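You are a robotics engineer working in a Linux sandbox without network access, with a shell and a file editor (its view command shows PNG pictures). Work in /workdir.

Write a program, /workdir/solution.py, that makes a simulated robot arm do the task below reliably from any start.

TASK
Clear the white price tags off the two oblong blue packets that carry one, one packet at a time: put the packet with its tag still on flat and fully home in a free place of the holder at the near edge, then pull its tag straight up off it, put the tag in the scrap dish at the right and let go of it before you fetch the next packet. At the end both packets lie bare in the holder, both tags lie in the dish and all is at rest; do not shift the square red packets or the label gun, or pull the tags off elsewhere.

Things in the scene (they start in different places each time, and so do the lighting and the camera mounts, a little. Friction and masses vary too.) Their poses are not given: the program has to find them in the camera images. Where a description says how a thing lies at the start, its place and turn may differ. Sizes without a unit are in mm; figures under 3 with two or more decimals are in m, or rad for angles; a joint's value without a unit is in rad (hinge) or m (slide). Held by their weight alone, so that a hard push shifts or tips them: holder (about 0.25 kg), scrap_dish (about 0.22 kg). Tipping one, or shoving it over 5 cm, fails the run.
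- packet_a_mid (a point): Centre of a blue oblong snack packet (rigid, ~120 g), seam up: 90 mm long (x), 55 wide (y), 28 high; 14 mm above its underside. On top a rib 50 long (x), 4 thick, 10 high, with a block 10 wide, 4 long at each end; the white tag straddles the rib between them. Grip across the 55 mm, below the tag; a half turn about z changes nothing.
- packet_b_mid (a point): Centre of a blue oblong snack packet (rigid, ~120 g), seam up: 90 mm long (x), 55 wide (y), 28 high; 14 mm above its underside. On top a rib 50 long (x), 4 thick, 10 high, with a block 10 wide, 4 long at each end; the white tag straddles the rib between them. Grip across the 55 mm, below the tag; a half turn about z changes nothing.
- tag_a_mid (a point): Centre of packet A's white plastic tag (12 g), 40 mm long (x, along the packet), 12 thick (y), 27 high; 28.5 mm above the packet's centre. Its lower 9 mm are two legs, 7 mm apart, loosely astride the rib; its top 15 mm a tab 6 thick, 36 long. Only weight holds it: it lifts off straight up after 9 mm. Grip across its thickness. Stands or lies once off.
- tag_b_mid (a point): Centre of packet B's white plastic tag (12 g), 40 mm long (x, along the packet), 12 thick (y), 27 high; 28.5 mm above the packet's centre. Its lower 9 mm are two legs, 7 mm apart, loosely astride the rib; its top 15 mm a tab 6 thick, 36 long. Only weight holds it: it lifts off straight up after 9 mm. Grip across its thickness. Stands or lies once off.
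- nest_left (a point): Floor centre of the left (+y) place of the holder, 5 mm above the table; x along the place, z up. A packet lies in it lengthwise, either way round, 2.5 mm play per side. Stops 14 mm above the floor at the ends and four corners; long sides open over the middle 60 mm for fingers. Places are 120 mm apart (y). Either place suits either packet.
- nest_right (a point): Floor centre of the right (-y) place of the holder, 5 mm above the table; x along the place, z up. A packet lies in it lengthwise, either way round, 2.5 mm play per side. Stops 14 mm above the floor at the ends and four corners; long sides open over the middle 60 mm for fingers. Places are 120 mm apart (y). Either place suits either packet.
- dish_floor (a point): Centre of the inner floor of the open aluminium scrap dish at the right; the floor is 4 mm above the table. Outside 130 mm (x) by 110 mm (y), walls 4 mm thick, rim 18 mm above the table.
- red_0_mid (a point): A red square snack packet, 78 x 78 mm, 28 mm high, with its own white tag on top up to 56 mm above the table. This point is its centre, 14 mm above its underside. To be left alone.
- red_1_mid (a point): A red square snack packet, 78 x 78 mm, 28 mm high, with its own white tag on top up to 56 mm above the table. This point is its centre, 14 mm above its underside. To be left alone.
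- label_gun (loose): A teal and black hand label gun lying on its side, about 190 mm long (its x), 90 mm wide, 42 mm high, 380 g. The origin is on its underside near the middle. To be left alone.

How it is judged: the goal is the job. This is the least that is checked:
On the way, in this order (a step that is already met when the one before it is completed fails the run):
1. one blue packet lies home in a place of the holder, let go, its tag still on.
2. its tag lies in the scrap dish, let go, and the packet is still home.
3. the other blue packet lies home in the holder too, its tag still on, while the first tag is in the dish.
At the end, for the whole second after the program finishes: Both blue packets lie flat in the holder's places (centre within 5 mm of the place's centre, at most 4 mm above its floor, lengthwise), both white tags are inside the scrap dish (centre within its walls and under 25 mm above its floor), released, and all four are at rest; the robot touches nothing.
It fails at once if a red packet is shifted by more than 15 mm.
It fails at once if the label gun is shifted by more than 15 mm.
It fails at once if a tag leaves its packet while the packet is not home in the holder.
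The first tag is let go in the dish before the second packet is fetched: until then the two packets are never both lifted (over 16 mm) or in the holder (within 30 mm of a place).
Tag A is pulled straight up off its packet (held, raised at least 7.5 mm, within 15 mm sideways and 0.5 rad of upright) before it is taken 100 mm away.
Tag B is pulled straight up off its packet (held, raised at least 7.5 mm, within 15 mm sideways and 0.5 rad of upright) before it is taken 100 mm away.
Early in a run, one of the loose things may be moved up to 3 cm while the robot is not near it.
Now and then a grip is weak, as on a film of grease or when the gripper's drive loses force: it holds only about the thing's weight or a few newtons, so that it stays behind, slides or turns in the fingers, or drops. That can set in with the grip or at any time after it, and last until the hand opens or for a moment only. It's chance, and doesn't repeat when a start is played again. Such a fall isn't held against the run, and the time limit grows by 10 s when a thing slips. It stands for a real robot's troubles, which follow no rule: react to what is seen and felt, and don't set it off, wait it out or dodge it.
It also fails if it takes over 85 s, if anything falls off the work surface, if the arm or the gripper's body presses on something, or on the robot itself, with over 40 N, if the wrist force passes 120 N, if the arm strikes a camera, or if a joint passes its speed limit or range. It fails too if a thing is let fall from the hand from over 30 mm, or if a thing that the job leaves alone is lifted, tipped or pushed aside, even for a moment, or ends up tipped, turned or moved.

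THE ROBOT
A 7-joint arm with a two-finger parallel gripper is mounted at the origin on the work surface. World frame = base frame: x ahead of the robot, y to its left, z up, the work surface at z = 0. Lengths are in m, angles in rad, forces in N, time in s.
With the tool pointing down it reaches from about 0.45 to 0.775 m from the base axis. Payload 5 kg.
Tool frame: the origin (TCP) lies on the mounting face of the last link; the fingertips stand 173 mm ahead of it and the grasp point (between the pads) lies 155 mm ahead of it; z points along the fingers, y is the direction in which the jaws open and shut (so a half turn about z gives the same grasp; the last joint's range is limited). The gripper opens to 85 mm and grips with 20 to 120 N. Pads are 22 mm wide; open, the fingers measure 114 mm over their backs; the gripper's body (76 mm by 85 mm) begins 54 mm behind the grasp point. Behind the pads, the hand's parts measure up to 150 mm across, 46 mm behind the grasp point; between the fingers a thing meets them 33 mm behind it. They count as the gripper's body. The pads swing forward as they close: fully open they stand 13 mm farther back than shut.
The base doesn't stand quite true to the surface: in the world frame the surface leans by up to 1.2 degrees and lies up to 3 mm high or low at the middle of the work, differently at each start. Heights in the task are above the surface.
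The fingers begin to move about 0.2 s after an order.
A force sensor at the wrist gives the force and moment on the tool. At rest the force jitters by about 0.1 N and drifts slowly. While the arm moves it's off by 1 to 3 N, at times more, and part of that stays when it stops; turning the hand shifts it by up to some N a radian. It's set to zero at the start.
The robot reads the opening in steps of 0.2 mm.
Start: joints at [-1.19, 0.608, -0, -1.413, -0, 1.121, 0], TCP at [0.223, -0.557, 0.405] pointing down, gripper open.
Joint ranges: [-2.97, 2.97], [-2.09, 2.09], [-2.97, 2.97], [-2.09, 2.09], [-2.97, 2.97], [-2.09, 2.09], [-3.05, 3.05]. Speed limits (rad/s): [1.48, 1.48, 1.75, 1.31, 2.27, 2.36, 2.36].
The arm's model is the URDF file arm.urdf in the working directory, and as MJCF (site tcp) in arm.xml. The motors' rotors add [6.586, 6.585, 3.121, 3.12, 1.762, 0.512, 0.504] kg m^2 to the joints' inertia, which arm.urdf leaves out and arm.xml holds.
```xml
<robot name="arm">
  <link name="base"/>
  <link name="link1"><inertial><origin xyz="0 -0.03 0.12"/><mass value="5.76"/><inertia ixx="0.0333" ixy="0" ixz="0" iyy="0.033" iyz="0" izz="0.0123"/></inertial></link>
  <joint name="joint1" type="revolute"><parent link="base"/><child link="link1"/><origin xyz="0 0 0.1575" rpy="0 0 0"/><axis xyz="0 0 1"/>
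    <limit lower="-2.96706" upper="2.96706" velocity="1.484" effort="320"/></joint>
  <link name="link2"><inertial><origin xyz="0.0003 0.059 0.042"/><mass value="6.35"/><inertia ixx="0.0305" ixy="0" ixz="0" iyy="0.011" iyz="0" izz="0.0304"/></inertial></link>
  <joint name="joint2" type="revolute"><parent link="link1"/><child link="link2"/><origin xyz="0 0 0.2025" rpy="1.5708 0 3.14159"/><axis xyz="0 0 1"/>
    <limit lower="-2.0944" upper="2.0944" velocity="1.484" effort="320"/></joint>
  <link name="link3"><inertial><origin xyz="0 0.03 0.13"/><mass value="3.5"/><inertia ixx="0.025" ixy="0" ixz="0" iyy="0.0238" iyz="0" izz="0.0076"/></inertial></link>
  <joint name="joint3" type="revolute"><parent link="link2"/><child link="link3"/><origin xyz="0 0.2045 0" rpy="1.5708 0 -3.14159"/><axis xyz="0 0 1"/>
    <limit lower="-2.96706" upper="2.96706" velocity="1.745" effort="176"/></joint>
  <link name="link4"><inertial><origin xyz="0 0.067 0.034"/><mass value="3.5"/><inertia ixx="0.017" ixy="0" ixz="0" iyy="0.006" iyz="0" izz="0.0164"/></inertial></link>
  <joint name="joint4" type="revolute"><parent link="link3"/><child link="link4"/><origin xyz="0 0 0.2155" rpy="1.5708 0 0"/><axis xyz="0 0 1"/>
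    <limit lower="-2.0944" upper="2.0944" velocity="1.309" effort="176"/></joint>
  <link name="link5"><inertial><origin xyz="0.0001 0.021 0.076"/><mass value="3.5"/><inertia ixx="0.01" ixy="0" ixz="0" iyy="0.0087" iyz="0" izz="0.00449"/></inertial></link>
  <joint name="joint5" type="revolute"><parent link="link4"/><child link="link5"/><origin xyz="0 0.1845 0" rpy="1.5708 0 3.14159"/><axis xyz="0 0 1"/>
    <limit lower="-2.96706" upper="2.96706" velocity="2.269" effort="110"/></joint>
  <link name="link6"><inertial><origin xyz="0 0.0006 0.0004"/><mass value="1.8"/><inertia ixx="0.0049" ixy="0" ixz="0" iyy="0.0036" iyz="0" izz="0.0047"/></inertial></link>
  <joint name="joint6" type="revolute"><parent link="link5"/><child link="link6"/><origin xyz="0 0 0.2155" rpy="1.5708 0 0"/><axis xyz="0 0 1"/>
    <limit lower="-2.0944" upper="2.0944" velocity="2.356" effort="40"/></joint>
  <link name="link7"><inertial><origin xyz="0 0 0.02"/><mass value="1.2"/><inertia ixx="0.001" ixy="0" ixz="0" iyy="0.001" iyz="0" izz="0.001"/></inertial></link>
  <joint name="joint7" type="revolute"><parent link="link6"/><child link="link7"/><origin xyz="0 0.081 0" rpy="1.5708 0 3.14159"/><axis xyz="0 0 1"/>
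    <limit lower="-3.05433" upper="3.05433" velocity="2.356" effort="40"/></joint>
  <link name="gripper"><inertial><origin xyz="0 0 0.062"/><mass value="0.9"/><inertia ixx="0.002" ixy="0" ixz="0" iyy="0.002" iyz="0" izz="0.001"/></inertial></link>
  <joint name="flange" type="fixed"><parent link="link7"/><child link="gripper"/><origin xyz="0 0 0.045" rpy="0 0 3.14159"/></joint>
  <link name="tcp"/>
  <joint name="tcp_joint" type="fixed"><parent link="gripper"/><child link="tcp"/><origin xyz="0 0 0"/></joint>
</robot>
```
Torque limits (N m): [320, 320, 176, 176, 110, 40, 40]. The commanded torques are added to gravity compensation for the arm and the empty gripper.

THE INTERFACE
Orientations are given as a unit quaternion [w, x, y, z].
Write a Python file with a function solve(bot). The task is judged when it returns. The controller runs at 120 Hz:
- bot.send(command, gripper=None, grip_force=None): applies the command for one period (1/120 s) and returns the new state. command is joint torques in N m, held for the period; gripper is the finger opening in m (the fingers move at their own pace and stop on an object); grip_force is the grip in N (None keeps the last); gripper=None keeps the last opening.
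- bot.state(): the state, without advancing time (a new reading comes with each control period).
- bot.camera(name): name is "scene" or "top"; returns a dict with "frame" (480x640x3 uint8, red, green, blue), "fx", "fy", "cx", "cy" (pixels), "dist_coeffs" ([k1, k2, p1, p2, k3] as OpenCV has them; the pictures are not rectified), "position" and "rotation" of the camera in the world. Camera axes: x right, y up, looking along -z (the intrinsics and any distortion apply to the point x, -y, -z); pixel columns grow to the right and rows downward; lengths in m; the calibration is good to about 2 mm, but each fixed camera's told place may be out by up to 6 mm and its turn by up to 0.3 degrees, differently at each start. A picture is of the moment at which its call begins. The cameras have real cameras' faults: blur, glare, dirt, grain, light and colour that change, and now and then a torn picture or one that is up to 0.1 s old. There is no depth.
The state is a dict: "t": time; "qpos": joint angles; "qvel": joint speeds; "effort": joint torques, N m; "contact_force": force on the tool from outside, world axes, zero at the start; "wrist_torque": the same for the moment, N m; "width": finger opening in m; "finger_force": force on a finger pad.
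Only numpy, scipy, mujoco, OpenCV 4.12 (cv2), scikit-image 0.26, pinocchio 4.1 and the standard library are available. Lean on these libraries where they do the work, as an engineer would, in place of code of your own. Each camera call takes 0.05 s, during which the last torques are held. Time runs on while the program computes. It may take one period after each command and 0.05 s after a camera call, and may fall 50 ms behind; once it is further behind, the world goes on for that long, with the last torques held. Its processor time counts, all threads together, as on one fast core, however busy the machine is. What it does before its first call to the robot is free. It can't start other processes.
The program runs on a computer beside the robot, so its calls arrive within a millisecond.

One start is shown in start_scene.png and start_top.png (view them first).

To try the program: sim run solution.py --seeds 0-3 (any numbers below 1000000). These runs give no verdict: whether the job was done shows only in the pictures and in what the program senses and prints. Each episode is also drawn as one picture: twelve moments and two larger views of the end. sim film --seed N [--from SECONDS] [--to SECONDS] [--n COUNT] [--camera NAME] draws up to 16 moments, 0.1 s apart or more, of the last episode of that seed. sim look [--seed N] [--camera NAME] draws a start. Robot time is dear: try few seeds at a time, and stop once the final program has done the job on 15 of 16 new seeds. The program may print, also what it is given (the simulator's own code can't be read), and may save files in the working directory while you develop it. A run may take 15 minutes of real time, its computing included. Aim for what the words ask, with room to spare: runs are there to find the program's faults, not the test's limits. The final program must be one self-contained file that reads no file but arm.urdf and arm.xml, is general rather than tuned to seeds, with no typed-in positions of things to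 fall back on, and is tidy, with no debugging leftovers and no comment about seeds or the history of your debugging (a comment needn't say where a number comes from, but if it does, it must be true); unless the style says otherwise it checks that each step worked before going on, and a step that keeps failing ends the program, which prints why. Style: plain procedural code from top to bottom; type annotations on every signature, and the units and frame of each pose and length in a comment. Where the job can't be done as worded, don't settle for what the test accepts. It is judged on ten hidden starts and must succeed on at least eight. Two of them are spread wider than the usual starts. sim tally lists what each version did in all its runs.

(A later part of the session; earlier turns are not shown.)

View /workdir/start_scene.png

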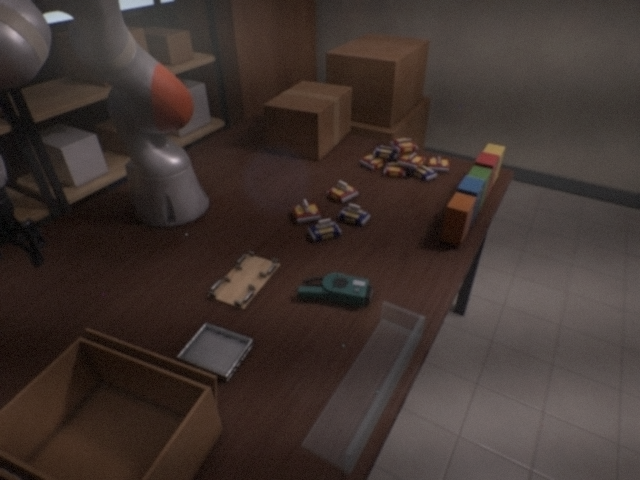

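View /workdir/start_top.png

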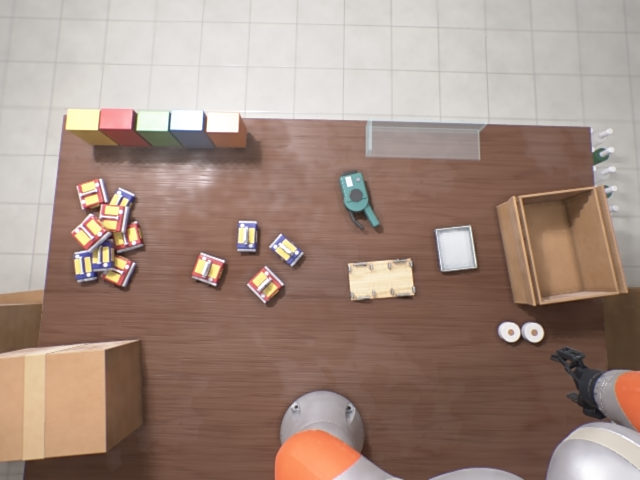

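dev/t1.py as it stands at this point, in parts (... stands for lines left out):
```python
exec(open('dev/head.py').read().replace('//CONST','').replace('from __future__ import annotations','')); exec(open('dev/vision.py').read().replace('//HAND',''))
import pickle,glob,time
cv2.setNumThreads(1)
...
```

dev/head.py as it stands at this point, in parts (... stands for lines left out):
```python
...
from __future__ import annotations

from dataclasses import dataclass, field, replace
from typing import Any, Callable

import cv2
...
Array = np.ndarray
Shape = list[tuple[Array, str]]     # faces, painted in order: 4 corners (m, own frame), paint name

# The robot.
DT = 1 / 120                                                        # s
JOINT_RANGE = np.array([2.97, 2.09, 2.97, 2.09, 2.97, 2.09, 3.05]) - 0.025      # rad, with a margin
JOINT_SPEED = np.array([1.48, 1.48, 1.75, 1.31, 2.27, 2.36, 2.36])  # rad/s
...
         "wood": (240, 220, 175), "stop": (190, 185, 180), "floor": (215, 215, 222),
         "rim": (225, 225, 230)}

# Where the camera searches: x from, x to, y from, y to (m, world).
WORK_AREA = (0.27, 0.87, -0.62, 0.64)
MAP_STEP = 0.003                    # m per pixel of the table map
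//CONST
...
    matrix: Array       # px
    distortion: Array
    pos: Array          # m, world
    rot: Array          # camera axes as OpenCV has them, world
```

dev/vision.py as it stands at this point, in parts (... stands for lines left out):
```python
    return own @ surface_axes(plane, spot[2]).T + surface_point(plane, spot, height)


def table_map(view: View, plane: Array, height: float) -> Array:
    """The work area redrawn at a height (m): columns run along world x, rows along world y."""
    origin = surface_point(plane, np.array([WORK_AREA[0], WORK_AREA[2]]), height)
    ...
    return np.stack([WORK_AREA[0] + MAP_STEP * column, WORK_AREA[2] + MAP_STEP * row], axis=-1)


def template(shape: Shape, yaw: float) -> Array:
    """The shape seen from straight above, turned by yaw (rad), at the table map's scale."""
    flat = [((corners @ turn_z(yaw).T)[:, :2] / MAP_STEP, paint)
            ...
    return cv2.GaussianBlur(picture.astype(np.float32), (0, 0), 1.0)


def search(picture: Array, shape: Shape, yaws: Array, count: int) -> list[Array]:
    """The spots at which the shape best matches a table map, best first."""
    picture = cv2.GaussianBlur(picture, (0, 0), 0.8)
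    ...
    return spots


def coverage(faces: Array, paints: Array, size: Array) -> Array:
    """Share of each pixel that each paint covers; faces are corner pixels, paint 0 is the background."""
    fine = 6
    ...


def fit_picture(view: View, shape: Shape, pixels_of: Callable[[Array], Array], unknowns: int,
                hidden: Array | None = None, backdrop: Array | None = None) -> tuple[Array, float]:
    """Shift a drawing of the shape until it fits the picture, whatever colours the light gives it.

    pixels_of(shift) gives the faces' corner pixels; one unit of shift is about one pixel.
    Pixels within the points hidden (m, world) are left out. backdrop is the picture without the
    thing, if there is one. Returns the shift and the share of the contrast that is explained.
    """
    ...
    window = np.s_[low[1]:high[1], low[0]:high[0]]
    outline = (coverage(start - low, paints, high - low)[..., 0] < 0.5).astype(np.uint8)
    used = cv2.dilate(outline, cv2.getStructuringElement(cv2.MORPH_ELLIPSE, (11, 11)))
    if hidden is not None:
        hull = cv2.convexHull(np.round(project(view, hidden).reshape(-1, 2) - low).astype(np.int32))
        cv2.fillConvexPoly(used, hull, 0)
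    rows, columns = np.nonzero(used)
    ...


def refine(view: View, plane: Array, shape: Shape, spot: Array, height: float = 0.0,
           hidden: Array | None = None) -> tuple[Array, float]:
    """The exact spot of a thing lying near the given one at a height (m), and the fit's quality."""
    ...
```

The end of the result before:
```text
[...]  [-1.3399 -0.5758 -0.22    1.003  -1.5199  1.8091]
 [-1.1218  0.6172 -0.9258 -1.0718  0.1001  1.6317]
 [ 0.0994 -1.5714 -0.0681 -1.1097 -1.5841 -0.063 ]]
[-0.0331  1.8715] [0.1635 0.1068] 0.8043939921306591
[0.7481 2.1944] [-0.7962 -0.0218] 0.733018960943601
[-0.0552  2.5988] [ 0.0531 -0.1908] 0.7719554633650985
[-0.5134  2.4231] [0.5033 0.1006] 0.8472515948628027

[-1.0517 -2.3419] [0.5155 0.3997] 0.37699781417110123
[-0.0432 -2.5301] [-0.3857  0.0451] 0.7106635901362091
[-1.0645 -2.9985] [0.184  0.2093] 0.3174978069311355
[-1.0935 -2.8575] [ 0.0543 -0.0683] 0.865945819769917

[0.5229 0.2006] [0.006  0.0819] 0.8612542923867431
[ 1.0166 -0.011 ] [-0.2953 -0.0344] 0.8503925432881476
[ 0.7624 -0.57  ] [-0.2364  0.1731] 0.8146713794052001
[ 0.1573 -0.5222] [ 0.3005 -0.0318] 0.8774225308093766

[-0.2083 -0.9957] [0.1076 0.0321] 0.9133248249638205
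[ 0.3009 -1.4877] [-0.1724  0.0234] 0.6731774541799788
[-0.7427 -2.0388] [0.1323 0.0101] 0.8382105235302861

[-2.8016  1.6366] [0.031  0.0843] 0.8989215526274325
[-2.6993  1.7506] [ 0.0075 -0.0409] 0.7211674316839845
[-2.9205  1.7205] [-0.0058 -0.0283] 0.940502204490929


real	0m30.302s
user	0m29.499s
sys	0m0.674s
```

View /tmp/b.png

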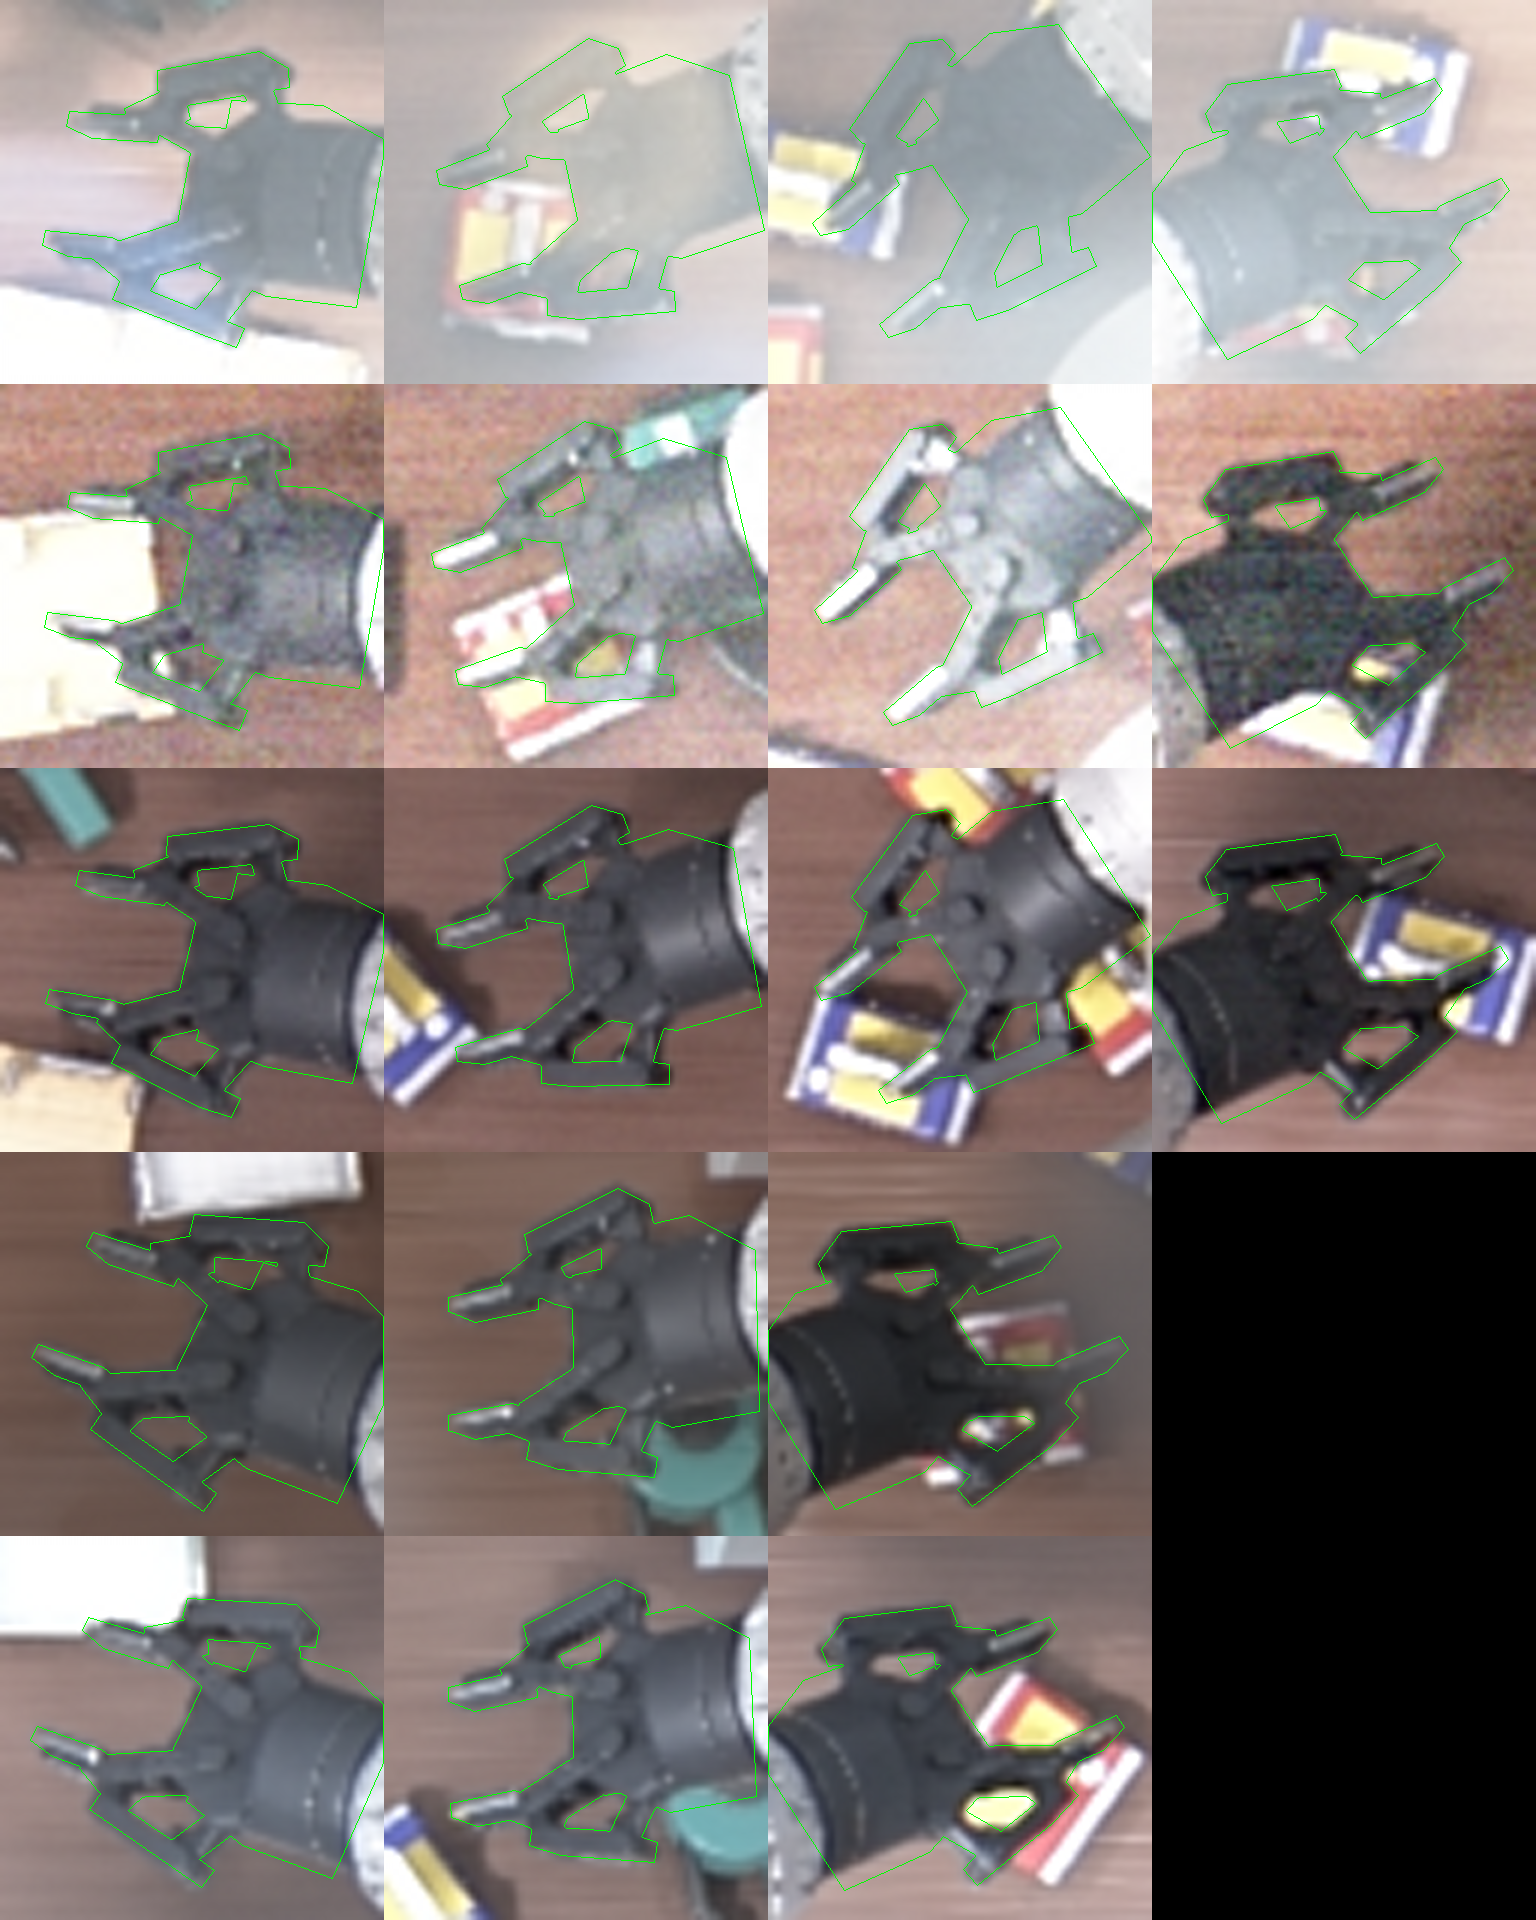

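```bash
cd /workdir; python3 - <<'E'
s=open('dev/head.py').read()
s=s.replace('''//CONST
''','''
# Where the fingers are shown to the camera: grasp point x, y (m, world), lean of the hand (rad).
SHOW_POSES = ((0.47, -0.20, 1.05), (0.65, 0.05, 0.90), (0.47, 0.33, 0.75))
SHOW_OPENING = 0.050                # m
# The table is touched at the free places nearest to these (x, y in m, world), and in the dish.
TOUCH_WISHES = ((0.42, 0.30), (0.70, 0.00))

# Heights of the grasp point (m).
TRAVEL = 0.097                      # over the table: a carried packet clears every tag
PACKET_HOLD = 0.026                 # over the packet's underside: the tag stays clear of the palm
TAG_HOLD = 0.062                    # over the packet's underside: the pads take the tag's tab
ATTEMPTS = 4                        # per step

''')
s=s.replace('''    rot: Array          # camera axes as OpenCV has them, world
''','''    rot: Array          # camera axes as OpenCV has them, world


@dataclass
class Cell:
    """What is known about the workplace."""
    correction: Array       # of the camera's told pose: shift (m) and rotation vector (rad), world
    first_view: View        # taken before anything was moved
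    plane: Array
    holder: Array           # spot
    dish: Array             # spot
    waiting: list[Array]    # spots of the blue packets that are not yet in the holder
    filled: list[int] = field(default_factory=list)     # places in use: -1 right, +1 left
''')
open('dev/head.py','w').write(s)

s=open('dev/vision.py').read()
s=s.replace('''//HAND
''','''def bar(start: tuple[float, float], end: tuple[float, float], thickness: float, depth: float,
        paint: str, flat_paint: str) -> Shape:
    """A link of the hand between two (y, z) points; mm, tool axes, origin at the grasp point."""
    length = float(np.linalg.norm(np.subtract(end, start)))
    dy, dz = np.subtract(end, start) / length
    axes = np.array([[0, 0, 1], [dy, -dz, 0], [dz, dy, 0]])
    middle = np.append(0, np.add(start, end)) / 2000
    faces = [corners for corners, _ in block(0, 0, length, thickness, -depth / 2, depth / 2, "", "")]
    faces.append(faces[-1][::-1] * [1, 1, -1])
    return [(corners @ axes.T + middle, paint if i < 4 else flat_paint) for i, corners in enumerate(faces)]


def hand_shape() -> Shape:
    """The hand, opened to SHOW_OPENING; tool axes, origin at the grasp point."""
    shape = bar((0, -130), (0, -84), 76, 50, "body", "body") + bar((0, -84), (0, -57.6), 58, 27, "link", "link")
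    for side in (-1, 1):
        for y0, z0, y1, z1, thickness, depth in ((11.4, -84.7, 32.5, -30.7, 10.0, 30.4),
                                                 (60.9, -84.6, 49.7, -32.2, 9.6, 26.7),
                                                 (42.4, -37.4, 31.7, -16.0, 11.6, 16.1),
                                                 (24.6, -94.6, 59.3, -72.9, 8.7, 12.7)):
            shape += bar((side * y0, z0), (side * y1, z1), thickness, depth, "link", "link")
        shape += bar((side * 29.3, -22), (side * 29.3, 15.4), 7.3, 22, "link", "pad")
    return shape


def tip_reach(opening: float) -> float:
    """How far (m) the fingertips stand ahead of the grasp point at an opening (m)."""
    return float(np.sqrt(0.0575 ** 2 - (opening / 2 - 0.0057) ** 2) - 0.039)


HAND = hand_shape()
WRIST = np.array([[x, y, z] for x in (-0.04, 0.04) for y in (-0.09, 0.09)      # m, same frame as HAND
                  for z in (-0.115, -0.2)])
''')
a=s.index('def table_map'); b=s.index('def template')
s=s[:a]+'''def area_about(spot: Array, reach: float) -> Area:
    """The square that extends reach (m) from the spot."""
    return spot[0] - reach, spot[0] + reach, spot[1] - reach, spot[1] + reach


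def table_map(view: View, plane: Array, area: Area, height: float) -> Array:
    """The area redrawn at a height (m): columns run along world x, rows along world y."""
    origin = surface_point(plane, np.array([area[0], area[2]]), height)
    to_ray = view.rot.T @ np.column_stack([MAP_STEP * np.array([1, 0, plane[1]]),
                                           MAP_STEP * np.array([0, 1, plane[2]]), origin - view.pos])
    size = round((area[1] - area[0]) / MAP_STEP), round((area[3] - area[2]) / MAP_STEP)
    maps = cv2.initUndistortRectifyMap(view.matrix, view.distortion, np.eye(3),
                                       np.linalg.inv(to_ray), size, cv2.CV_32FC1)
    picture = cv2.remap(view.image, *maps, cv2.INTER_LINEAR, borderMode=cv2.BORDER_REPLICATE)
    return cv2.GaussianBlur(picture, (0, 0), 0.8)


def map_points(area: Area, picture: Array) -> Array:
    """x and y (m, world) of every pixel of a table map."""
    rows, columns = np.indices(picture.shape[:2])
    return np.dstack([area[0] + MAP_STEP * columns, area[2] + MAP_STEP * rows])


def distance_to(points: Array, spot: Array, length: float, width: float) -> Array:
    """Distance (m) of points (x, y in m, world) from a rectangle (m) lying at the spot; 0 inside."""
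    local = (points - spot[:2]) @ turn_z(spot[2])[:2, :2]
    return np.linalg.norm(np.maximum(np.abs(local) - [length / 2, width / 2], 0), axis=-1)


'''+s[b:]
a=s.index('def search'); b=s.index('def coverage')
s=s[:a]+'''def search(view: View, plane: Array, area: Area, shape: Shape, yaws: Array, count: int = 1,
           avoid: Sequence[Array] = ()) -> list[Array]:
    """Rough spots at which the shape best matches the picture, best first, away from those to avoid."""
    height = next(corners[0, 2] for corners, paint in shape if paint in PAINT)
    picture = table_map(view, plane, area, height)
    points = map_points(area, picture)
    scores = np.full((len(yaws), *picture.shape[:2]), -1.0, np.float32)
    for score, yaw in zip(scores, yaws):
        pattern = template(shape, yaw)
        rows, columns = pattern.shape[0] // 2, pattern.shape[1] // 2
        score[rows:-rows, columns:-columns] = cv2.matchTemplate(picture, pattern, cv2.TM_CCOEFF_NORMED)
    best, spots = scores.max(axis=0), []
    for _ in range(count):
        for spot in [*avoid, *spots]:
            best[np.linalg.norm(points - spot[:2], axis=-1) < 0.05] = -1.0
        column, row = cv2.minMaxLoc(best)[3]
        spots.append(np.append(points[row, column], yaws[scores[:, row, column].argmax()]))
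    return spots


'''+s[b:]
s=s.replace("hidden: Array | None = None","hidden: Sequence[Array] = ()")
s=s.replace('''    if hidden is not None:
        hull = cv2.convexHull(np.round(project(view, hidden)''','''    for cloud in hidden:
        hull = cv2.convexHull(np.round(project(view, cloud)''')
s=s.replace("Pixels within the points hidden (m, world) are left out.","Pixels within the hidden clouds (m, world) are left out.")
s+='''
def follow(view: View, plane: Array, shape: Shape, spot: Array, name: str,
           hidden: Sequence[Array] = ()) -> Array:
    """The present spot of the holder or the dish, which may have moved a little from the given one."""
    found, quality = refine(view, plane, shape, spot, hidden=hidden)
    if quality < 0.85:
        rough = search(view, plane, area_about(spot, 0.17), shape, spot[2] + np.linspace(-0.3, 0.3, 7))[0]
        found, quality = max((found, quality), refine(view, plane, shape, rough, hidden=hidden),
                             key=lambda fit: fit[1])
    if quality < 0.6:
        raise StepFailed(f"cannot see the {name}")
    return found


def corrected(view: View, correction: Array) -> View:
    """The view with its camera shifted (m) and turned (rad) in the world frame."""
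    return replace(view, pos=view.pos + correction[:3], rot=pin.exp3(correction[3:]) @ view.rot)

'''
open('dev/vision.py','w').write(s)
s=open('dev/head.py').read()
s=s.replace("Any, Callable","Any, Callable, Sequence").replace('''
# The robot.''','''Area = tuple[float, float, float, float]    # x from, x to, y from, y to (m, world)

# The robot.''').replace("# Where the camera searches: x from, x to, y from, y to (m, world).\nWORK_AREA = (0.27, 0.87, -0.62, 0.64)","WORK_AREA = (0.24, 0.87, -0.62, 0.64)       # where things are looked for (m, world)")
open('dev/head.py','w').write(s)
E
cat >> dev/motion.py <<'E'

def hand_down(plane: Array, yaw: float) -> Array:
    """Tool axes (world) square to the table, with the jaws shutting across the direction yaw (rad)."""
    return surface_axes(plane, yaw) @ np.diag([1.0, -1.0, -1.0])


def handy_yaw(spot: Array, wrist: float = 0.0) -> float:
    """The spot's yaw (rad), give or take a half turn, that leaves the last joint nearest to wrist (rad)."""
    ideal = np.arctan2(spot[1], spot[0]) - wrist
    return float(ideal + (spot[2] - ideal + np.pi / 2) % np.pi - np.pi / 2)


def go_over(arm: Arm, plane: Array, spot: Array, height: float, yaw: float,
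            stop: Callable[[], bool] | None = None) -> bool:
    """Bring the grasp point to a height (m) on the table's normal through the spot, hand at yaw (rad)."""
    rot = hand_down(plane, yaw)
    return move(arm, surface_point(plane, spot) - height * rot[:, 2], rot, stop=stop)


def hand_height(arm: Arm, plane: Array) -> float:
    """Measured height (m) of the grasp point."""
    pos = measured_pose(arm)[0]
    return float(pos[2] - surface_point(plane, pos)[2])


def go_to_height(arm: Arm, plane: Array, height: float, pace: float = 1.0,
                 stop: Callable[[], bool] | None = None) -> bool:
    """Move along the fingers until the grasp point is at a height (m)."""
    drop = arm.pos[2] - surface_point(plane, arm.pos, height)[2]
    return move(arm, arm.pos + drop * arm.rot[:, 2], arm.rot, pace, stop)


def lower(arm: Arm, plane: Array, height: float, pace: float = 0.7) -> bool:
    """Go down to a height (m) through what should be free air; False if something was in the way."""
    free = hold(arm, 0.04)[2]
    return go_to_height(arm, plane, height, pace, lambda: arm.state["contact_force"][2] > free + 9.0)


def feel_down(arm: Arm, plane: Array, lowest: float, force: float = 5.0) -> Array | None:
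    """Creep down until something pushes back with a force (N), at most to the height lowest (m).

    Returns the force (N) and moment (N m) of the contact in world axes, or None if there was none.
    """
    free = hold(arm, 0.1)
    speed = 0.0     # m/s
    while hand_height(arm, plane) > lowest:
        speed = min(speed + 0.3 * DT, 0.03)
        tick(arm, arm.pos + speed * DT * arm.rot[:, 2], arm.rot)
        if arm.state["contact_force"][2] > free[2] + force:
            hold(arm, 0.04)
            load = hold(arm, 0.08) - free
            if load[2] > 0.4 * force:
                return load
            speed = 0.0
    return None


def set_fingers(arm: Arm, opening: float) -> float:
    """Order an opening (m), wait until the fingers stand still, and return the opening reached (m)."""
    arm.opening = opening
    hold(arm, 0.3)
    for _ in range(30):
        before = arm.state["width"]
        hold(arm, 0.07)
        if abs(arm.state["width"] - before) < 0.0005:
            break
    return float(arm.state["width"])

E
cat > dev/task.py <<'E'

# ---------------------------------------------------------------- getting to know the workplace

def calibrate_camera(arm: Arm, empty: View) -> Array:
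    """Correction of the camera's told pose (m, rad, world), from where it sees the fingers."""
    arm.opening = SHOW_OPENING
    own = np.array([corners for corners, _ in HAND])
    points, pixels, weights = [], [], []
    for x, y, lean in SHOW_POSES:
        rot = (turn_z(np.arctan2(y, x)) @ pin.exp3(np.array([-lean, 0.0, 0.0]))
               @ hand_down(np.zeros(3), np.pi / 2))
        move(arm, np.array([x, y, 0.11]), rot)
        view = take_picture(arm)
        drawn = project(view, own @ rot.T + arm.pos)
        guess = pixels[-1] - project(view, points[-1]) if points else np.zeros(2)
        shift, quality = fit_picture(view, HAND, lambda s: drawn + guess + s, 2,
                                     [WRIST @ rot.T + arm.pos], empty.image)
        if quality > 0.4 and np.linalg.norm(guess + shift) < 7:
            points.append(arm.pos - 0.03 * rot[:, 2])
            pixels.append(project(view, points[-1]) + guess + shift)
            weights.append(1 / (0.1 + 0.8 * (1 - quality)))     # 1/px
        rest(arm, 0.03)
    if not points:
        raise StepFailed("cannot see the fingers in the top camera")
    spread = np.repeat([0.003, 0.0025], 3)      # m and rad: how far out the told pose usually is

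    def misfit(scaled: Array) -> Array:
        errors = project(corrected(empty, scaled * spread), np.array(points)) - pixels
        return np.concatenate([(errors * np.array(weights)[:, None]).ravel(), scaled])

    return least_squares(misfit, np.zeros(6)).x * spread


def look(arm: Arm, cell: Cell) -> View:
    """A picture with the corrected camera pose."""
    return corrected(take_picture(arm), cell.correction)


def survey(arm: Arm, view: View, correction: Array) -> Cell:
    """Find the holder, the dish and the blue packets, taking the table as level for now."""
    view, level = corrected(view, correction), np.zeros(3)
    holder = search(view, level, WORK_AREA, HOLDER, np.linspace(-0.7, 0.7, 11))[0]
    rest(arm, 0.03)
    dish = search(view, level, WORK_AREA, DISH, np.linspace(-0.7, 0.7, 9), avoid=[holder])[0]
    dish = follow(view, level, DISH, dish, "dish")
    rest(arm, 0.03)
    packets = search(view, level, WORK_AREA, BLUE_PACKET, PACKET_YAWS, 2)
    packets.sort(key=lambda spot: np.linalg.norm(spot[:2] - holder[:2]))
    rest(arm, 0.03)
    return Cell(correction, view, level, holder, dish, packets)


def free_places(arm: Arm, cell: Cell) -> list[Array]:
    """Spots of bare table, within easy reach and as near as may be to TOUCH_WISHES."""
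    picture = table_map(cell.first_view, cell.plane, WORK_AREA, 0.03)
    points = map_points(WORK_AREA, picture)
    teal = cv2.blur(picture[..., 1] - picture[..., 0], (3, 3)) > 10     # the label gun
    room = cv2.distanceTransform((~teal).astype(np.uint8), cv2.DIST_L2, 5) * MAP_STEP - 0.02
    reds = search(cell.first_view, cell.plane, WORK_AREA, RED_PACKET, PACKET_YAWS, 2, cell.waiting)
    for spot, length, width in [(cell.holder, 0.11, 0.19), (cell.dish, 0.13, 0.11),
                                *[(spot, 0.09, 0.08) for spot in reds + cell.waiting]]:
        room = np.minimum(room, distance_to(points, spot, length, width))
    radius = np.linalg.norm(points, axis=-1)
    cost = 10 * np.maximum(0.08 - room, 0)
    cost[(radius < 0.46) | (radius > 0.75) | (np.abs(points[..., 1]) > 0.42)] = np.inf
    rest(arm, 0.03)
    nearest = [np.argmin(cost + np.linalg.norm(points - wish, axis=-1)) for wish in TOUCH_WISHES]
    return [np.array([x, y, np.arctan2(y, x)]) for x, y in points.reshape(-1, 2)[nearest]]


def measure_table(arm: Arm, cell: Cell) -> Array:
    """The table's plane, from touching it with the shut fingers. Ends above the dish."""
    arm.opening = 0.0
    touches = []    # m, world
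    for spot, floor in [*[(spot, 0.0) for spot in free_places(arm, cell)], (cell.dish, DISH_FLOOR)]:
        level = floor + tip_reach(0.0)
        go_over(arm, cell.plane, spot, TRAVEL, spot[2])
        felt = lower(arm, cell.plane, level + 0.012, 0.9) and feel_down(arm, cell.plane, level - 0.015) is not None
        if felt:
            touches.append(measured_pose(arm)[0] - level * UP)
        go_to_height(arm, cell.plane, TRAVEL)
        if not felt:
            raise StepFailed("the table is not at the height where it should be")
    touches = np.array(touches)
    middle = touches.mean(axis=0)
    slopes = np.linalg.lstsq(np.vstack([(touches - middle)[:, :2], 0.015 * np.eye(2)]),
                             np.append((touches - middle)[:, 2], [0, 0]), rcond=None)[0]
    return np.append(middle[2] - slopes @ middle[:2], slopes)


def nest(cell: Cell, side: int) -> Array:
    """The spot of a place in the holder: side -1 is the right one, +1 the left."""
    return beside(cell.holder, 0.0, side * NEST_SIDE)


def follow_holder(view: View, cell: Cell) -> None:
    """Update the holder's spot, leaving out the pixels that packets and their shadows may cover."""
    cover = block(0, 0, 115, 85, 0, 35, "", "")
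    packets = [nest(cell, side) for side in cell.filled] + cell.waiting
    cell.holder = follow(view, cell.plane, HOLDER, cell.holder, "holder",
                         [corners_at(cover, cell.plane, spot) for spot in packets])


def stand_aside(arm: Arm, cell: Cell) -> None:
    """Lift the hand and swing it past the dish, out of the camera's way."""
    go_to_height(arm, cell.plane, TRAVEL)
    azimuth = np.arctan2(cell.dish[1], cell.dish[0])
    for turn, height in ((0.25, 0.17), (-0.2, 0.24)):
        go_over(arm, cell.plane, turn_z(azimuth + turn) @ [0.52, 0.0, 0.0], height, azimuth + turn)


# ---------------------------------------------------------------- packets

def find_packet(arm: Arm, cell: Cell, reach: float) -> tuple[Array, float]:
    """Spot and underside height (m) of the next packet, within reach (m) of where it was last."""
    for _ in range(ATTEMPTS):
        view = look(arm, cell)
        others = [nest(cell, side) for side in cell.filled] + cell.waiting[1:]
        rough = search(view, cell.plane, area_about(cell.waiting[0], reach + 0.065), BLUE_PACKET,
                       PACKET_YAWS, avoid=others)[0]
        propped = distance_to(rough[:2], cell.holder, 0.11, 0.19) < 0.015
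        height = 0.012 if propped else 0.0
        spot, quality = refine(view, cell.plane, BLUE_PACKET, rough, height)
        rest(arm, 0.03)
        if quality > 0.6:
            cell.waiting[0] = spot
            follow_holder(view, cell)
            rest(arm, 0.03)
            return spot, height
    raise StepFailed("cannot see the next blue packet lying flat with its tag up")


def packet_lost(arm: Arm) -> bool:
    """Whether the fingers have shut further than a packet allows."""
    return arm.state["width"] < PACKET_WIDTH - 0.005


def carry_packet(arm: Arm, cell: Cell, spot: Array, height: float, side: int) -> bool:
    """Pick up the packet lying at the spot, at a height (m), and bring it over a place."""
    target = nest(cell, side)
    wrist = np.arctan2(target[1], target[0]) - target[2]
    arm.opening, arm.grip = PACKET_WIDTH + 0.015, 50.0
    go_over(arm, cell.plane, spot, TRAVEL, handy_yaw(spot, wrist))
    if not lower(arm, cell.plane, height + PACKET_HOLD, 0.55):
        return False
    # The order stops well short of shut, so that the fingers cannot take the tag if the packet slips.
    if abs(set_fingers(arm, PACKET_WIDTH - 0.018) - PACKET_WIDTH) > 0.004:
        return False
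    lost = partial(packet_lost, arm)
    held = (go_to_height(arm, cell.plane, TRAVEL, 0.7, lost)
            and go_over(arm, cell.plane, target, TRAVEL, target[2], lost))
    cell.waiting[0] = np.append(arm.pos[:2], target[2])
    return held


def push_home(arm: Arm, cell: Cell, doubt: float) -> bool:
    """Lower the packet into the place below, stepping away from any stop that it lands on.

    doubt (m) is how far the packet may sit higher or lower in the fingers than PACKET_HOLD.
    Returns whether it was felt to lie on the floor; in any case it ends up resting on something.
    """
    home = NEST_FLOOR + PACKET_HOLD
    lower(arm, cell.plane, home + 0.018 + doubt)
    for taps_left in range(6, -1, -1):
        load = feel_down(arm, cell.plane, home - 0.003 - doubt, 6.0)
        gap = hand_height(arm, cell.plane) - home
        if load is None or packet_lost(arm):
            return False
        if gap < 0.003 + doubt or taps_left == 0:
            break
        force, moment = arm.rot.T @ load[:3], arm.rot.T @ load[3:]
        moment -= np.cross([0.0, 0.0, GRASP_POINT + PACKET_HOLD], force)
        contact = np.array([-moment[1], moment[0], 0.0]) / force[2]     # m from the packet's centre, tool axes
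        away = -contact / [0.045, 0.0275, 1.0]
        go_to_height(arm, cell.plane, home + gap + 0.003)
        move(arm, arm.pos + 0.003 * arm.rot @ away / np.linalg.norm(away), arm.rot)
    return abs(gap) < 0.002 and doubt == 0


def tag_top_is_right(arm: Arm, cell: Cell, side: int) -> bool:
    """Touch the tag of the packet in a place: only if the packet is home is its top this low."""
    level = NEST_FLOOR + TAG_TOP + tip_reach(0.0)
    target = nest(cell, side)
    go_to_height(arm, cell.plane, level + 0.022)
    arm.opening = 0.0
    go_over(arm, cell.plane, target, level + 0.022, target[2])
    set_fingers(arm, 0.0)
    felt = feel_down(arm, cell.plane, level - 0.004, 3.0) is not None
    right = felt and hand_height(arm, cell.plane) < level + 0.003
    go_to_height(arm, cell.plane, TRAVEL)
    set_fingers(arm, 0.03)
    return right


def seat_packet(arm: Arm, cell: Cell, side: int) -> None:
    """Put the next packet home in a place and let go. Ends with the open fingers in line with its tag."""
    for attempt in range(ATTEMPTS):
        if attempt:
            print("The packet is not home; fetching it again.")
            stand_aside(arm, cell)
        spot, height = find_packet(arm, cell, 0.14 if attempt else 0.05)
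        arrived = carry_packet(arm, cell, spot, height, side)
        seated = arrived and push_home(arm, cell, 0.006 if height else 0.0)
        set_fingers(arm, PACKET_WIDTH + 0.015)
        if seated or (arrived and tag_top_is_right(arm, cell, side)):
            cell.waiting.pop(0)
            cell.filled.append(side)
            return
    go_to_height(arm, cell.plane, TRAVEL)
    raise StepFailed("could not put a packet home in the holder")


# ---------------------------------------------------------------- tags

def tag_lost(arm: Arm) -> bool:
    """Whether the fingers have shut further than a tag allows."""
    return arm.state["width"] < 0.003


def pull_tag(arm: Arm, cell: Cell) -> bool:
    """Grip the tag below the hand and lift it straight off its packet; try again if it stays behind."""
    arm.grip = 30.0
    for _ in range(ATTEMPTS):
        go_to_height(arm, cell.plane, NEST_FLOOR + TAG_HOLD, 0.8)
        if not 0.003 < set_fingers(arm, 0.0) < 0.015:
            return False
        go_to_height(arm, cell.plane, TRAVEL - 0.005, 0.45)
        if not tag_lost(arm):
            return True
        print("The tag slipped; gripping it again.")
        set_fingers(arm, 0.03)
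    return False


def lay_tag(arm: Arm, cell: Cell, side: int) -> bool:
    """Carry the held tag to one half of the dish (side -1 or +1), set it on the floor and let go."""
    target = beside(cell.dish, side * 0.026, 0.0)
    if not go_over(arm, cell.plane, target, TRAVEL - 0.005, target[2], partial(tag_lost, arm)):
        return False
    tips_down = DISH_FLOOR + tip_reach(arm.state["width"])
    lower(arm, cell.plane, tips_down + 0.021)
    feel_down(arm, cell.plane, tips_down + 0.001, 2.5)
    held = not tag_lost(arm)
    set_fingers(arm, arm.state["width"] + 0.016)
    go_to_height(arm, cell.plane, TRAVEL)
    return held


def scrap_tag(arm: Arm, cell: Cell, side: int) -> None:
    """Move the tag of the packet below the hand into the dish. Ends above the dish."""
    held = pull_tag(arm, cell)
    if held and lay_tag(arm, cell, side):
        return
    raise StepFailed("could not put a tag in the dish")


# ---------------------------------------------------------------- the job

def check_result(arm: Arm, cell: Cell) -> None:
    """Look whether both packets still lie in their places."""
    view = look(arm, cell)
    for side in cell.filled:
        spot, quality = refine(view, cell.plane, BARE_PACKET, nest(cell, side), NEST_FLOOR)
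        rest(arm, 0.03)
        if quality < 0.5 or np.linalg.norm((spot - nest(cell, side))[:2]) > 0.008:
            raise StepFailed("a packet does not seem to lie in its place any more")


def solve(bot: Any) -> None:
    """Do the job, or stop and say why not."""
    cv2.setNumThreads(1)
    arm = load_arm(bot)
    try:
        first_view = take_picture(arm)
        cell = survey(arm, first_view, calibrate_camera(arm, first_view))
        cell.plane = measure_table(arm, cell)
        for side in (-1, 1):
            seat_packet(arm, cell, side)
            scrap_tag(arm, cell, side)
        check_result(arm, cell)
        print("Done: both packets lie bare in the holder and both tags are in the dish.")
    except StepFailed as failure:
        print(f"Stopped: {failure}.")
    rest(arm, 0.3)
E
sed -i 's/^from typing/from functools import partial\nfrom typing/; s/^MAP_STEP.*/&\nPACKET_YAWS = np.arange(18) * np.pi \/ 18     # rad, tried when searching/' dev/head.py
cat > dev/dbg.py <<'E'

# ---- development tracing
import pickle,time
np.set_printoptions(precision=4,suppress=True,linewidth=200)
LOG=[];VIEWS=[];G={};EV=[]
_tick=tick
def tick(arm,pos,rot):
    _tick(arm,pos,rot); s=arm.state; G['arm']=arm
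    LOG.append((s['t'],pos,s['contact_force'],s['wrist_torque'],s['width'],s['finger_force'],arm.opening,s['qpos']))
_tp=take_picture
def take_picture(arm):
    v=_tp(arm); VIEWS.append((arm.state['t'],arm.pos,arm.rot,dict(v.__dict__,image=v.image.astype(np.uint8)))); return v
def trace(name,fmt=lambda r,a:r):
    f=globals()[name]
    def g(*a,**k):
        r=f(*a,**k); EV.append('%5.1f %s %s'%(G['arm'].state['t'],name,fmt(r,a))); return r
    globals()[name]=g
def _sv(r,a): G['cell']=r; return (r.holder,r.dish,r.waiting)
trace('survey',_sv); trace('calibrate_camera'); trace('measure_table'); trace('refine',lambda r,a:(len(a[2]),r[0],round(r[1],2),'d',r[0]-a[3]))
trace('feel_down',lambda r,a:(r,'h %.4f'%hand_height(a[0],a[1]),a[0].pos)); trace('set_fingers',lambda r,a:(r,round(a[0].state['finger_force'],1)))
for n in('carry_packet','push_home','pull_tag','lay_tag','tag_top_is_right','free_places','find_stray_tag','pick_stray_tag'):
    if n in globals(): trace(n)
_fp=fit_picture
def fit_picture(view,shape,*a,**k):
    r=_fp(view,shape,*a,**k)
    if shape is HAND: EV.append('      hand %s %.2f'%r)
    return r
_solve=solve
def solve(bot):
    try: _solve(bot)
    finally:
        key=int(VIEWS[0][3]['pos'][0]*1e7); print('key',key)
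        open('/workdir/dev/log_%d.txt'%key,'w').write('\n'.join(EV).replace('array','')+'\n')
        c=G.get('cell')
        pickle.dump((LOG,VIEWS,c and dict(c.__dict__,first_view=None)),open('/workdir/dev/run_%d.pkl'%key,'wb'))
E
cat > dev/build.sh <<'E'
cd /workdir; cat dev/head.py dev/vision.py dev/motion.py dev/task.py > solution.py; cat solution.py dev/dbg.py > dev/traced.py
E
sh dev/build.sh; time sim run dev/traced.py --seeds 0; cat dev/log_*.txt
```

```text
seed 0: ran (43.65 s, 1.62 s of it while the program computed)
  peaks (forces smoothed over 0.04 s; joint_speed as a share of its limit): {'wrist_N': 20.07, 'joint_speed': 0.79}
  printed:
    Done: both packets lie bare in the holder and both tags are in the dish.
    key 3908050
seed 0 drawn, picture: /workdir/pics/film_10_0.png
1 run
      hand [-1.1247 -2.249 ] 0.64
      hand [0.9363 0.6187] 0.64
      hand [-0.3635 -0.9316] 0.82
  6.0 calibrate_camera [-0.0037 -0.001   0.0016 -0.0011  0.0022  0.0018]
  6.2 refine (21, ([ 0.5918, -0.3468,  0.0854]), 0.98, 'd', ([-0.0022,  0.0032, -0.0896]))
  7.2 survey (([ 0.498, -0.068, -0.14 ]), ([ 0.5918, -0.3468,  0.0854]), [([0.567 , 0.151 , 0.5236]), ([0.612 , 0.352 , 1.0472])])
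  7.5 free_places [([0.363, 0.307, 0.702]), ([0.705 , 0.028 , 0.0397])]
  9.7 feel_down (([-0.088 , -0.2847,  3.0349, -0.0438,  0.0379,  0.0028]), 'h 0.0244', ([0.363 , 0.307 , 0.0243]))
 12.9 feel_down (([-1.1791, -0.2652,  6.6673,  0.003 ,  0.2585,  0.0008]), 'h 0.0211', ([0.705 , 0.028 , 0.0208]))
 15.7 feel_down (([-0.0191,  0.2436,  4.515 ,  0.086 ,  0.0838, -0.0085]), 'h 0.0210', ([ 0.5918, -0.3468,  0.0208]))
 16.2 measure_table [ 0.0031 -0.0007  0.011 ]
 16.5 refine (25, ([0.5683, 0.1472, 0.4996]), 0.91, 'd', ([-0.0007, -0.0028, -0.024 ]))
 16.7 refine (65, ([ 0.5085, -0.0548, -0.194 ]), 0.94, 'd', ([ 0.0105,  0.0132, -0.054 ]))
 20.2 set_fingers (0.053823, 54.0)
 21.7 carry_packet True
 23.2 feel_down (([-1.4796,  0.0292,  8.7147,  0.0557,  0.2847,  0.0065]), 'h 0.0313', ([ 0.497 , -0.114 ,  0.0326]))
 23.2 push_home True
 23.6 set_fingers (0.069993, 0.0)
 24.8 set_fingers (0.004851, 34.2)
 25.4 pull_tag True
 27.6 feel_down (([-0.1716,  0.115 ,  2.2665,  0.003 ,  0.0266,  0.0016]), 'h 0.0371', ([ 0.5659, -0.3494,  0.0358]))
 28.0 set_fingers (0.02079, 0.0)
 28.4 lay_tag True
 28.7 refine (25, ([0.611 , 0.3502, 1.0395]), 0.89, 'd', ([-0.    , -0.0008, -0.0077]))
 29.0 refine (65, ([ 0.5084, -0.054 , -0.1966]), 0.95, 'd', ([-0.0001,  0.0008, -0.0025]))
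 32.2 set_fingers (0.053823, 55.0)
 34.2 carry_packet True
 35.7 feel_down (([-1.2709, -0.2015,  7.0228,  0.0433,  0.2495, -0.004 ]), 'h 0.0313', ([0.5202, 0.0045, 0.0339]))
 35.7 push_home True
 36.1 set_fingers (0.069993, 0.0)
 37.3 set_fingers (0.004851, 34.2)
 37.9 pull_tag True
 40.5 feel_down (([-0.6579,  0.2152,  6.8862,  0.0723,  0.1025,  0.0079]), 'h 0.0351', ([ 0.6177, -0.345 ,  0.0336]))
 40.9 set_fingers (0.021021, 0.0)
 41.3 lay_tag True
 41.6 refine (15, ([ 0.4972, -0.1143, -0.1808]), 0.71, 'd', ([ 0.0005, -0.0015,  0.0157]))
 41.8 refine (15, ([ 0.5211,  0.0047, -0.1854]), 0.73, 'd', ([ 0.001 , -0.0002,  0.0111]))

real	0m45.874s
user	0m0.037s
sys	0m0.000s
```

View /workdir/pics/film_10_0.png

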